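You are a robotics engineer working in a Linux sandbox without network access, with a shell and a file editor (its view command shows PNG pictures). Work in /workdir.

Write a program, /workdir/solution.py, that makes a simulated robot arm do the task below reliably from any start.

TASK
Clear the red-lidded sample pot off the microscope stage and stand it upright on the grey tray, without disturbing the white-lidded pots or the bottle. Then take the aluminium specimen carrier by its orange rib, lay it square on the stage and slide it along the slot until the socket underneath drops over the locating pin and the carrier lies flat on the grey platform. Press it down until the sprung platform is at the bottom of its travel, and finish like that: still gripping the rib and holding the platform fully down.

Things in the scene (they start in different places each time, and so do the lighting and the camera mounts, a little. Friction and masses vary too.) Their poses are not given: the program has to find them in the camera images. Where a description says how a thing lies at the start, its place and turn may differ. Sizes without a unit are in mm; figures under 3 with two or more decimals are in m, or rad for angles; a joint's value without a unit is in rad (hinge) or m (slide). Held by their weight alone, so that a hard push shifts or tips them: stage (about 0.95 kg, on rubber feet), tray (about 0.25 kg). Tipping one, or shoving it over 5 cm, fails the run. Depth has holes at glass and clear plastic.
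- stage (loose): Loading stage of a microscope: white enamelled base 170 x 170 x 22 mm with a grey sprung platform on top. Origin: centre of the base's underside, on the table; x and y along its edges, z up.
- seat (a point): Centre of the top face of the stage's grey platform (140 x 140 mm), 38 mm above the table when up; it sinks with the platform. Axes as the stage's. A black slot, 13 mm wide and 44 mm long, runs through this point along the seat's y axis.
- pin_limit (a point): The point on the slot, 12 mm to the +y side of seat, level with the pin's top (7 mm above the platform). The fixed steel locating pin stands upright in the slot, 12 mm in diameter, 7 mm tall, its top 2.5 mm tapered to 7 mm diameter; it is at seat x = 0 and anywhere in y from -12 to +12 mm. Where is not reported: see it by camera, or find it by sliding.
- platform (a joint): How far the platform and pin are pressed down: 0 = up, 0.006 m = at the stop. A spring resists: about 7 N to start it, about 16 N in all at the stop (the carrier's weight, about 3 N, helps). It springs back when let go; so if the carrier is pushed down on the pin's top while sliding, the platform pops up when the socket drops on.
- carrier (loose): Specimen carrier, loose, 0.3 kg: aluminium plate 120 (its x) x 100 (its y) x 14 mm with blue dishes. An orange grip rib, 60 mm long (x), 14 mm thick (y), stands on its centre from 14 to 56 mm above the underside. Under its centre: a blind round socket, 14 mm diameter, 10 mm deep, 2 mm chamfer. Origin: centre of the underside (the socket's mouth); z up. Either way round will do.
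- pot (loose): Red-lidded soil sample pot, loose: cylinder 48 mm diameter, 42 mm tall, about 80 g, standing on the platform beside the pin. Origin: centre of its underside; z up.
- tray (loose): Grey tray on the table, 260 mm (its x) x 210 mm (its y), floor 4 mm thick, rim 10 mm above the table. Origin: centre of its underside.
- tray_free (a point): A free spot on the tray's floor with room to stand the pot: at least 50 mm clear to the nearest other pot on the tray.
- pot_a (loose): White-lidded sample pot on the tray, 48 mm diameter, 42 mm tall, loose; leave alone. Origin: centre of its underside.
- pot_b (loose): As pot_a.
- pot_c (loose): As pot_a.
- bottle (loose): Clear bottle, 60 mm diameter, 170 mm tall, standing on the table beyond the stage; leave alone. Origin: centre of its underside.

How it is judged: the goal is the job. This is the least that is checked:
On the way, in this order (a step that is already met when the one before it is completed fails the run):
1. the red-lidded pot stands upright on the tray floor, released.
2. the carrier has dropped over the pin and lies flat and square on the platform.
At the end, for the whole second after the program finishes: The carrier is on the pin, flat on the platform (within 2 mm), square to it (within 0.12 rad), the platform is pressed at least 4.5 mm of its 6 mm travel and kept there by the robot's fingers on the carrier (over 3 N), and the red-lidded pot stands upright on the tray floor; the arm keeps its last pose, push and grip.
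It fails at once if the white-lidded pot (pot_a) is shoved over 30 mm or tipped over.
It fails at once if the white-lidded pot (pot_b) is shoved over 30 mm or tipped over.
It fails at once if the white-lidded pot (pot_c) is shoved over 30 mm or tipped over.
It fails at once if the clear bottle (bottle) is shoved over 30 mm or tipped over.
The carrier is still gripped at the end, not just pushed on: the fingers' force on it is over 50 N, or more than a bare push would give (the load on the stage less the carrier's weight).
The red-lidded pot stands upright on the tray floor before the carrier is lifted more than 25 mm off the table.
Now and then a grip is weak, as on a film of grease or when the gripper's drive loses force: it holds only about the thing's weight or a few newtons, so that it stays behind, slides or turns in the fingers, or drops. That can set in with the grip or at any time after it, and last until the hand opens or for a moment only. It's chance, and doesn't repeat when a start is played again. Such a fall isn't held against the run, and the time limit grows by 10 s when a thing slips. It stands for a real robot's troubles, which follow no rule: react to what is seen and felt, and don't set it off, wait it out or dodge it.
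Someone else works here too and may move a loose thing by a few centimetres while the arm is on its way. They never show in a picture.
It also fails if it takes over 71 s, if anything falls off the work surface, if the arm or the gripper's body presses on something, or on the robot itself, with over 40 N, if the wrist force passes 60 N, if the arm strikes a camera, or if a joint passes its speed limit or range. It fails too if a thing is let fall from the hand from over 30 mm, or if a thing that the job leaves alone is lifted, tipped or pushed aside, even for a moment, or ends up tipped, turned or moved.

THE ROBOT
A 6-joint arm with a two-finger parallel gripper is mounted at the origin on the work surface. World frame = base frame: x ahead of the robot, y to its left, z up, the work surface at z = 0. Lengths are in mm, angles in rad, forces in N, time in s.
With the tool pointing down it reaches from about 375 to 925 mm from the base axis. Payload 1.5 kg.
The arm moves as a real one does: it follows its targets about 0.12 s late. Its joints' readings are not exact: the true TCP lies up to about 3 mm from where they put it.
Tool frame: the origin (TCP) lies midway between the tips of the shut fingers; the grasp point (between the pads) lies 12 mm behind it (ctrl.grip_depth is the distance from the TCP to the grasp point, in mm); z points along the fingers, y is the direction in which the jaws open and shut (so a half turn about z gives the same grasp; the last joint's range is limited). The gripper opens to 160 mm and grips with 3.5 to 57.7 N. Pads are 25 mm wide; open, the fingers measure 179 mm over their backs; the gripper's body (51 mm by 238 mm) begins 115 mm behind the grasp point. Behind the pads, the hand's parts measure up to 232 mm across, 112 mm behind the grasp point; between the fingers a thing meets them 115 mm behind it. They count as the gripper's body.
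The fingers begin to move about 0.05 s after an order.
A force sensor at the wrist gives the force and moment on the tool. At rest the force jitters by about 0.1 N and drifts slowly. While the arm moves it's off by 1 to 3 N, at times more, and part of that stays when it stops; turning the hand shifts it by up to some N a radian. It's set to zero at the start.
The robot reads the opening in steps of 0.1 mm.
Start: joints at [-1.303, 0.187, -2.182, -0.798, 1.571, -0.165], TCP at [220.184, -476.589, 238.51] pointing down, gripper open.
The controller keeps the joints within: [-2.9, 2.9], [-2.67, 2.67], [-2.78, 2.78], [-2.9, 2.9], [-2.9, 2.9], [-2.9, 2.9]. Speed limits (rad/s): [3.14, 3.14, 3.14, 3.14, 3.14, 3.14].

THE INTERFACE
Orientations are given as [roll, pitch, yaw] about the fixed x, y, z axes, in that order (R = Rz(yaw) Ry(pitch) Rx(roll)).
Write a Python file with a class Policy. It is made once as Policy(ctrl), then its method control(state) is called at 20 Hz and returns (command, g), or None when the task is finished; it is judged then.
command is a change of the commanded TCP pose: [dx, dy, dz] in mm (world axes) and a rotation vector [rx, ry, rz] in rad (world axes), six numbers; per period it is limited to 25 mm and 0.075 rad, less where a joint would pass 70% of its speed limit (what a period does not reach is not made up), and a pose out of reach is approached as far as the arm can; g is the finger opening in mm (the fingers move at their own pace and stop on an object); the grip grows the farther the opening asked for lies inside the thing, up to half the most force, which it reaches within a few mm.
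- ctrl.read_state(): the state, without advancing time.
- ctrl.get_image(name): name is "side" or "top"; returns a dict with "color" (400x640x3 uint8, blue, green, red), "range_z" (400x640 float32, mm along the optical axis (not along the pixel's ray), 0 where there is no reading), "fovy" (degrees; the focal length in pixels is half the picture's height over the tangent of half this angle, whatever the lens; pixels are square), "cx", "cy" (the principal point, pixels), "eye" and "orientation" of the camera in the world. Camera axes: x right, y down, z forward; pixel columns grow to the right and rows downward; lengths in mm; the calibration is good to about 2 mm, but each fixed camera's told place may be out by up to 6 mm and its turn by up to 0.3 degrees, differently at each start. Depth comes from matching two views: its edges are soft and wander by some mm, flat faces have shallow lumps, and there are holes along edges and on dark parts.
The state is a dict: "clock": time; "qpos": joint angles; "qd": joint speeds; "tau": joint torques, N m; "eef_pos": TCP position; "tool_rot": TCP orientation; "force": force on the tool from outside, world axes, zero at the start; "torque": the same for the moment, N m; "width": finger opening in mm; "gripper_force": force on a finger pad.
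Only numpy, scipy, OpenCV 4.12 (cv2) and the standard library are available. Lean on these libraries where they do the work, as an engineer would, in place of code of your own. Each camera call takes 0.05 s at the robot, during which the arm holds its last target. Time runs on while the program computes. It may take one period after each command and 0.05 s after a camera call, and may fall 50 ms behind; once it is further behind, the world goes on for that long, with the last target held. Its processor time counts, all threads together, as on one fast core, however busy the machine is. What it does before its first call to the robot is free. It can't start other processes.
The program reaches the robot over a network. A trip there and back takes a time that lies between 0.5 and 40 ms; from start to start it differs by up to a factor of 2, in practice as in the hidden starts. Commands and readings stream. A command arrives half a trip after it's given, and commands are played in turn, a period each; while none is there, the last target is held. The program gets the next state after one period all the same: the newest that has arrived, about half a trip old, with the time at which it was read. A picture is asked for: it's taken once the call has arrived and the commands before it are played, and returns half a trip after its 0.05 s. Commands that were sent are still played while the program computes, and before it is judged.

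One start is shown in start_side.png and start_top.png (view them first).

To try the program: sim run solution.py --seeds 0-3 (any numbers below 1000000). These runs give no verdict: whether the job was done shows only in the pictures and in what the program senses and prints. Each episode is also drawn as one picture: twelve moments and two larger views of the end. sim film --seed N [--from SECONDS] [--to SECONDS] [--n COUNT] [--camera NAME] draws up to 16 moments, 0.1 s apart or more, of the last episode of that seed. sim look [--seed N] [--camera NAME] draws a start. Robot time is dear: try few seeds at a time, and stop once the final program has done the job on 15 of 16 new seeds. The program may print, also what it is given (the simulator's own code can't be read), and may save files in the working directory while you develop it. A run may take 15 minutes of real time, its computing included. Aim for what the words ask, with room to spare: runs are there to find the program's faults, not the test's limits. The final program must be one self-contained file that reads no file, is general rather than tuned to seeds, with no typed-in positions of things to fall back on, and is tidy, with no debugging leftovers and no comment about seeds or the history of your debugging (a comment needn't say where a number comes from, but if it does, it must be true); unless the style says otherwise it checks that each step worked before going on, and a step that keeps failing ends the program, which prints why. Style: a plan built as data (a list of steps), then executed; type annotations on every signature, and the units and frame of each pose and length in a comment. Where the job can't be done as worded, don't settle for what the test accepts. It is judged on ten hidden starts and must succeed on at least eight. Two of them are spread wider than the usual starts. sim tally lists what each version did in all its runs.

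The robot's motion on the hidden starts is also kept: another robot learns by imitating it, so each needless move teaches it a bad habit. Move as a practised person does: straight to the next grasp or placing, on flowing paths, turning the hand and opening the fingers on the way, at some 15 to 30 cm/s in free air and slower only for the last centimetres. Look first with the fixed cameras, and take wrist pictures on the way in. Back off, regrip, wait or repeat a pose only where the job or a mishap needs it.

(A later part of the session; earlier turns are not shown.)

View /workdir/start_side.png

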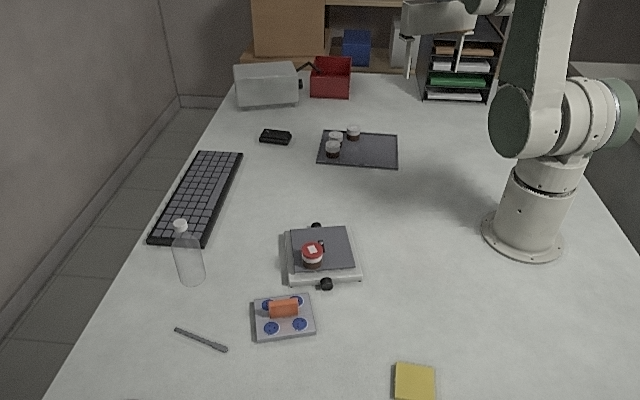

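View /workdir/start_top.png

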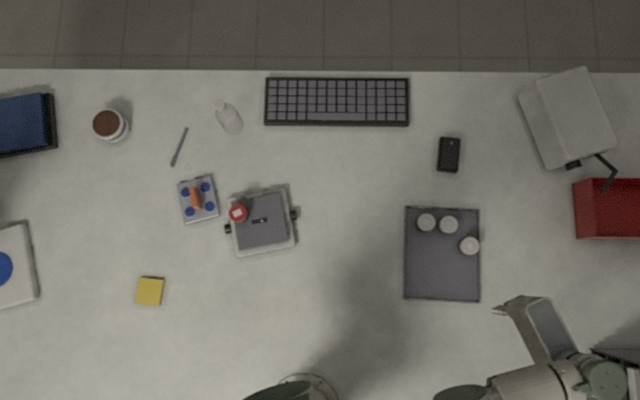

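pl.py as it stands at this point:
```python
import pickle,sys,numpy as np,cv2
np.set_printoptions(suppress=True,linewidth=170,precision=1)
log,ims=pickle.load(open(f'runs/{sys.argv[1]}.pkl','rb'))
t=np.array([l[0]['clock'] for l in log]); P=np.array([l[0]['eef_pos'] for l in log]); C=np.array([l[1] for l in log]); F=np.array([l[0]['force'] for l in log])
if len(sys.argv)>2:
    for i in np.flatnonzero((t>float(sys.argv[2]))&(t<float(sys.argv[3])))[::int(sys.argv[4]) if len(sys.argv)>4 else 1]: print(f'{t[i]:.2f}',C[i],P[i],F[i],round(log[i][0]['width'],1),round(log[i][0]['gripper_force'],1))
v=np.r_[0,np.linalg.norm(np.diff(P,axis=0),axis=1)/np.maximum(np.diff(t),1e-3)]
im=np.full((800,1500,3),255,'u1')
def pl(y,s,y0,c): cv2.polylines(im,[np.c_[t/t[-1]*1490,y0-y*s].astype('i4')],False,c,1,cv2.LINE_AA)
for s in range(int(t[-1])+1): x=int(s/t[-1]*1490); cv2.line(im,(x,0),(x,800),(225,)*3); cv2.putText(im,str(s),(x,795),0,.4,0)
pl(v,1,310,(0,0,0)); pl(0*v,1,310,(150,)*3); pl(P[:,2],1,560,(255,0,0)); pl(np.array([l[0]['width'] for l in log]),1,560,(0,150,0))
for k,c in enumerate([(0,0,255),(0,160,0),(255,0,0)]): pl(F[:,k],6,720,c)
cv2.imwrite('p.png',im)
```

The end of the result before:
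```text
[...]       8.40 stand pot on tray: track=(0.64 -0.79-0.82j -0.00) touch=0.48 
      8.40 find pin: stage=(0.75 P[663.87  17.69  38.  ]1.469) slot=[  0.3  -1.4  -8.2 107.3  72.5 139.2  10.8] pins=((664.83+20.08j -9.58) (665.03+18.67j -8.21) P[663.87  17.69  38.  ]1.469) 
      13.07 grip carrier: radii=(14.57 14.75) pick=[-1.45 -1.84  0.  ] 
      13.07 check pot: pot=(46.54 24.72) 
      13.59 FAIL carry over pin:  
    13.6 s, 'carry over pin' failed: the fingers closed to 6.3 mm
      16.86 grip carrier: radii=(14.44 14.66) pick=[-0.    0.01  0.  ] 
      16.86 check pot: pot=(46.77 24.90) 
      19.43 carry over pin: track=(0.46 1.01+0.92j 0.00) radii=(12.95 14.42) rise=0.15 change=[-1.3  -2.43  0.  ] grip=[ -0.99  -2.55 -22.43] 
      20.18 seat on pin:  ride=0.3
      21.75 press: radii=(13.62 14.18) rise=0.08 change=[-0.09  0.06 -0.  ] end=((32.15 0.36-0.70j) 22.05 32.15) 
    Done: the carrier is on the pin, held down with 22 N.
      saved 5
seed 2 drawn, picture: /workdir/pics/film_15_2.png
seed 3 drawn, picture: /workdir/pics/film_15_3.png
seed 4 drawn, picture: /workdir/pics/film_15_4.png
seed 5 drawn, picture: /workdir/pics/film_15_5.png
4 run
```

```bash
cd /workdir; python3 pl.py 4 7.4 8.9; python3 pl.py 4 14.5 18 1; python3 pl.py 4 4.4 5.6
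```

View /workdir/p.png

```text
7.41 [ 544.6 -266.2   68.2] [ 561.8 -252.3   72.9] [ 1.   0.5 -0.1] 47.5 28.9
7.46 [ 540.  -270.3   67. ] [ 557.  -255.9   71.5] [ 0.5  0.4 -0.9] 47.5 28.8
7.51 [ 535.4 -274.3   65.6] [ 551.6 -259.9   70. ] [ 0.5  0.3 -1.5] 47.5 28.8
7.56 [ 530.8 -278.3   63.9] [ 546.5 -264.4   69. ] [ 0.2  0.3 -0.6] 47.5 28.9
7.61 [ 526.3 -282.3   61.9] [ 541.9 -269.    68.2] [ 0.3 -0.   0.2] 47.5 28.8
7.66 [ 522.  -286.1   59.3] [ 537.4 -273.5   67.1] [ 0.8 -0.  -0.5] 47.5 28.8
7.71 [ 518.  -289.5   55.9] [ 532.8 -277.7   65.5] [-0.1  0.1 -0.9] 47.5 28.8
7.76 [ 515.3 -291.9   51.9] [ 528.3 -281.7   63.4] [-0.9  0.3 -0.7] 47.5 28.9
7.81 [ 514.1 -293.    47.9] [ 523.9 -285.6   60.9] [-0.8 -0.2 -0.2] 47.5 28.9
7.86 [ 514.  -293.1   43.7] [ 519.9 -289.2   57.7] [-1.1 -0.5 -0.1] 47.5 28.9
7.91 [ 514.  -293.1   40. ] [ 516.6 -291.9   53.7] [-1.2 -1.  -0.3] 47.5 28.9
7.96 [ 514.  -293.1   36.9] [ 514.5 -293.3   49.3] [-1.2 -0.6 -0.4] 47.5 28.9
8.01 [ 514.  -293.1   34.1] [ 513.8 -293.5   44.8] [-0.3 -0.  -0.5] 47.5 28.9
8.06 [ 514.  -293.1   31.8] [ 513.6 -293.    40.7] [-0.   0.5 -0.4] 47.5 28.9
8.11 [ 514.  -293.1   29.7] [ 513.2 -292.6   36.9] [ 0.5  0.5 -0.5] 47.5 28.8
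8.16 [ 514.  -293.1   27.9] [ 512.8 -292.5   33.8] [-0.3  0.1 -1.2] 47.5 28.8
8.21 [ 514.  -293.1   26.4] [ 513.  -292.6   31.4] [-0.3  0.3 -1.4] 47.5 28.9
8.26 [ 514.  -293.1   25.1] [ 513.4 -292.8   29.7] [ 0.   0.5 -1.1] 47.5 28.8
8.31 [ 514.  -293.1   24. ] [ 513.6 -293.1   28.2] [-0.   0.5 -1.2] 47.5 28.9
8.36 [ 514.  -293.1   23.4] [ 513.8 -293.3   26.8] [-0.3  0.2 -0.9] 47.5 28.9
8.41 [ 514.  -293.1   25.6] [ 513.9 -293.3   25.6] [-0.5  1.6  2.6] 47.5 28.8
8.46 [ 514.  -293.1   25.6] [ 514.9 -293.9   25.6] [-0.4  0.9  5. ] 47.5 28.9
8.51 [ 514.  -293.1   26.6] [ 515.3 -294.2   25.6] [-0.8  0.7  6.8] 47.5 28.9
8.68 [ 514.  -293.1   29.4] [ 514.8 -293.7   25.7] [0.5 0.2 0.4] 67.0 0.0
8.72 [ 514.  -293.1   34. ] [ 514.6 -293.6   25.8] [ 0.3  0.1 -0.5] 68.9 0.0
8.78 [ 514.  -293.1   40.5] [ 514.  -293.2   26.1] [ 0.2 -0.1 -1.1] 69.6 0.0
8.82 [ 514.  -293.1   48.9] [ 513.4 -292.7   27.7] [-0.   0.  -1.3] 69.8 0.0
8.88 [ 514.  -293.1   59.1] [ 513.  -292.4   31.3] [ 0.2  0.2 -1.8] 69.9 0.0
14.55 [632.   84.9  86.2] [626.2  89.7  96.7] [ 0.9 -0.9 -3.4] 13.9 28.8
14.60 [632.   84.9  85.3] [628.3  87.   92.1] [ 1.1 -0.7 -3.4] 13.9 28.8
14.65 [632.   84.9  85.3] [628.8  85.8  87.8] [ 0.7 -0.4 -4. ] 13.9 28.8
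14.70 [632.   84.9  85.3] [628.5  85.8  84.7] [ 0.1 -0.2 -4.5] 13.9 28.8
14.75 [632.1  84.7  84.5] [628.5  86.1  83.4] [-0.   0.4 -4.6] 13.9 28.8
14.86 [632.4  84.1  82.2] [630.7  85.9  84.7] [ 0.   0.2 -3. ] 13.9 28.8
14.91 [632.6  83.5  79.7] [631.6  86.1  85.3] [ 0.3  0.4 -3. ] 13.9 28.8
14.96 [632.8  83.1  77.6] [632.1  86.   85.3] [-0.7  0.5 -2.8] 13.9 28.8
15.01 [632.9  82.9  75.7] [633.1  85.5  84.5] [ 0.1  0.6 -2. ] 13.9 28.8
15.06 [632.9  82.9  74. ] [633.3  84.6  82.2] [ 0.2  0.1 -2.5] 13.9 28.8
15.11 [632.9  82.9  72.6] [632.8  83.8  79.1] [-0.6  0.2 -3.4] 13.9 28.8
15.16 [632.9  82.9  71.3] [632.3  83.3  76.1] [-0.5  0.4 -4. ] 13.9 28.8
15.21 [632.9  82.9  70.3] [632.3  83.1  74. ] [ 0.1  0.5 -4.1] 13.9 28.8
15.26 [632.9  82.9  69.5] [632.5  83.   72.6] [-0.1  0.3 -3.7] 13.9 28.8
15.31 [632.9  82.9  68.7] [632.7  83.   71.5] [ 0.2  0.3 -3.3] 13.9 28.8
15.36 [632.9  82.9  67.9] [632.8  83.   70.4] [-0.1  0.6 -3.3] 13.9 28.8
15.41 [632.9  82.9  67.1] [632.8  83.   69.6] [ 0.3  0.2 -3.2] 13.9 28.8
15.46 [632.9  82.9  66.3] [633.  83.  69.] [ 0.   0.3 -3.1] 13.9 28.8
15.51 [632.9  82.9  65.5] [633.2  83.   68.4] [-0.2  0.6 -2.9] 13.9 28.8
15.56 [632.9  82.9  64.7] [633.3  83.   67.7] [-0.3  0.3 -3.1] 13.9 28.8
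15.61 [632.9  82.9  63.9] [633.2  83.   66.9] [-0.1  0.3 -3.1] 13.9 28.8
15.66 [632.9  82.9  63.1] [633.2  82.9  66. ] [ 0.   0.3 -3.4] 13.9 28.8
15.71 [632.9  82.9  62.3] [633.2  82.9  65.2] [ 0.2  0.1 -3.3] 13.9 28.8
15.76 [632.9  82.9  61.5] [633.2  82.9  64.4] [-0.1  0.5 -3.2] 13.9 28.8
15.81 [632.9  82.9  60.7] [633.1  82.9  63.5] [ 0.   0.5 -3.5] 13.9 28.8
15.86 [632.9  82.9  59.9] [633.1  82.9  62.7] [-0.1  0.4 -3.1] 13.9 28.8
15.91 [632.9  82.9  59.1] [633.1  82.9  61.9] [ 0.1  0.7 -3.2] 13.9 28.8
15.96 [632.9  82.9  58.3] [633.1  82.9  61. ] [ 0.2  0.4 -3. ] 13.9 28.8
16.01 [632.7  82.9  57.6] [633.1  82.9  60.3] [-2.9  0.1  1.8] 13.9 28.8
16.06 [632.5  82.9  57.1] [633.7  82.9  60.3] [-4.4  0.1  4.7] 13.9 28.8
16.11 [632.2  82.9  56.5] [633.7  82.9  59.7] [-4.7 -0.1  4.7] 13.9 28.8
16.16 [631.9  82.8  56. ] [633.7  82.9  59. ] [-4.5  0.1  5.2] 13.9 28.8
16.21 [631.7  82.8  55.5] [633.7  82.9  58.6] [-4.1 -0.1  6. ] 13.9 28.8
16.26 [631.4  82.8  55. ] [633.7  82.9  58.2] [-3.8 -0.1  6.3] 13.9 28.8
16.31 [631.2  82.8  54.6] [633.7  82.9  57.9] [-3.6  0.1  7.3] 13.9 28.8
16.36 [631.   82.8  54.2] [633.7  82.9  57.6] [-3.5  0.2  7.5] 13.9 28.8
16.41 [630.8  82.8  53.7] [633.7  82.9  57.3] [-3.3  0.3  7.8] 13.9 28.8
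16.46 [630.6  82.8  53.3] [633.7  82.9  57.1] [-3.3  0.5  8.1] 13.9 28.8
16.51 [630.5  82.8  52.9] [633.7  82.9  56.8] [-2.9  0.3  8.7] 13.9 28.8
16.56 [630.3  82.8  52.6] [633.7  82.9  56.6] [-2.9  0.4  9.1] 13.9 28.8
16.61 [630.2  82.8  52.2] [633.7  82.9  56.3] [-3.1  0.7  9.4] 13.9 28.8
16.66 [630.   82.8  51.9] [633.7  82.9  56.1] [-2.7  0.6  9.7] 13.9 28.8
16.71 [629.9  82.8  51.5] [633.7  82.9  55.8] [-2.9  0.4 10.1] 13.9 28.8
16.76 [629.7  82.8  51.2] [633.7  82.9  55.6] [-3.1  0.2 10.4] 13.9 28.8
16.81 [629.6  82.8  50.9] [633.7  82.9  55.4] [-2.7  0.2 10.6] 13.9 28.8
16.86 [629.4  82.8  50.6] [633.7  82.9  55.2] [-3.   0.2 11. ] 13.9 28.8
16.91 [629.3  82.8  50.4] [633.7  82.9  55. ] [-2.6  0.2 11.6] 13.9 28.8
16.96 [629.1  82.8  50.1] [633.7  82.9  54.8] [-2.7  0.4 11.6] 13.9 28.8
17.01 [629.   82.8  49.8] [633.7  82.9  54.7] [-2.5  0.4 11.7] 13.9 28.8
17.06 [628.9  82.8  49.6] [633.7  82.9  54.5] [-2.3  0.3 12. ] 13.9 28.8
17.11 [628.8  82.8  49.3] [633.7  82.9  54.4] [-2.4  0.4 12.1] 13.9 28.8
17.16 [628.5  82.8  49.2] [633.8  82.9  54.2] [-3.9  0.4 14.9] 13.9 28.8
17.21 [628.2  82.8  49.1] [633.8  82.9  54.2] [-5.   0.3 16.1] 13.9 28.8
17.26 [627.9  82.8  49.1] [633.8  82.9  54.2] [-5.4  0.3 17. ] 13.9 28.8
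17.31 [627.6  82.8  49. ] [633.8  82.9  54.2] [-4.5  0.4 16.5] 13.9 28.8
17.36 [627.4  82.8  48.9] [633.8  82.9  54.2] [-3.5  0.4 16.1] 13.9 28.8
17.41 [627.3  82.8  48.8] [633.7  82.9  54.2] [-2.3  0.6 15.1] 13.9 28.8
17.46 [627.3  82.8  48.6] [633.7  82.9  54.3] [-1.1  0.4 14.6] 13.9 28.8
17.51 [627.3  82.8  48.5] [633.7  82.9  54.2] [-0.5  0.4 14.3] 13.9 28.8
17.56 [627.3  82.8  48.3] [633.7  82.9  54.3] [-0.6  0.5 14.5] 13.9 28.8
17.61 [627.3  82.8  48.2] [633.7  82.9  54.2] [-0.7  0.5 14.3] 13.9 28.8
17.66 [627.3  82.8  48. ] [633.7  82.9  54.3] [-0.7  0.4 14.3] 13.9 28.8
17.71 [627.2  82.8  47.9] [633.7  82.9  54.2] [-1.1  0.1 15.3] 13.9 28.8
17.76 [627.2  82.8  47.8] [633.7  82.9  54.2] [-1.6  0.5 17. ] 13.9 28.8
17.81 [627.2  82.8  47.8] [633.7  82.9  54.2] [-2.9  0.4 18.5] 13.9 28.8
17.86 [627.2  82.8  47.8] [633.8  82.9  54.2] [-3.6  0.3 19.4] 13.9 28.8
17.91 [627.2  82.8  47.8] [633.8  82.9  54.2] [-4.1  0.3 20. ] 13.9 28.8
4.45 [648.9 135.2  57. ] [649.1 135.2  63.1] [ 0.1  0.7 -0. ] 92.0 0.0
4.50 [648.9 135.2  55.7] [649.2 135.2  61.1] [-0.4  0.9  0.2] 92.0 0.0
4.55 [648.9 135.2  55. ] [649.2 135.2  59.4] [0.  0.3 0. ] 92.0 0.0
4.60 [648.9 135.2  55. ] [649.2 135.2  57.9] [0.1 0.2 0.1] 92.0 0.0
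4.65 [648.9 135.2  55. ] [649.1 135.2  56.6] [ 0.2 -0.  -0. ] 92.0 0.0
4.70 [648.9 135.2  55. ] [649.  135.2  55.5] [ 0.  -0.1 -0.1] 88.7 0.0
4.75 [648.9 135.2  55. ] [648.8 135.2  55. ] [-0.   0.3 -0.4] 80.9 0.0
4.80 [648.9 135.2  55. ] [649.  135.2  55.1] [ 0.2  0.3 -0.1] 71.6 0.0
4.85 [648.9 135.2  55. ] [649.2 135.2  55.4] [0.4 0.4 0.1] 61.8 0.0
4.90 [648.9 135.2  55. ] [649.2 135.2  55.3] [0.2 0.3 0. ] 51.8 0.0
4.95 [648.9 135.2  56. ] [649.1 135.3  55.3] [-0.1  0.5  0.1] 47.6 28.9
5.00 [648.9 135.2  58.7] [649.1 135.3  55.3] [0.1 0.5 0.1] 47.6 28.8
5.05 [648.9 135.2  63.3] [649.1 135.3  55.3] [-0.   0.5 -0. ] 47.6 28.8
5.10 [648.9 135.2  69.6] [648.8 135.1  55.3] [ 0.8  0.1 -1.6] 47.6 28.8
5.15 [648.9 135.2  76.7] [647.5 135.   56.2] [-0.4 -0.2 -2.4] 47.6 28.8
5.20 [648.7 134.3  82.5] [646.8 134.9  59.4] [-0.3  0.3 -3.3] 47.6 28.8
5.25 [648.2 131.7  87.7] [647.  135.   65.3] [ 0.1  0.6 -2.3] 47.6 28.8
5.30 [647.1 127.1  92.6] [648.  135.1  73.1] [-0.3  0.6 -1.5] 47.6 28.8
5.35 [645.6 120.1  97.1] [649.1 134.8  81.1] [-0.1  1.4 -0.4] 47.6 28.8
5.40 [643.6 110.9 100.9] [649.8 133.2  88. ] [0.4 2.4 0.1] 47.6 28.8
5.45 [641.1  99.5 103.9] [649.2 129.3  93.5] [ 0.5  1.5 -0.2] 47.6 28.8
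5.50 [638.3  86.7 106.2] [647.5 123.1  97.7] [-0.4  1.8 -0.5] 47.6 28.8
5.55 [635.5  73.9 107.6] [645.  114.4 101. ] [-0.3  1.9 -0.5] 47.6 28.8
```

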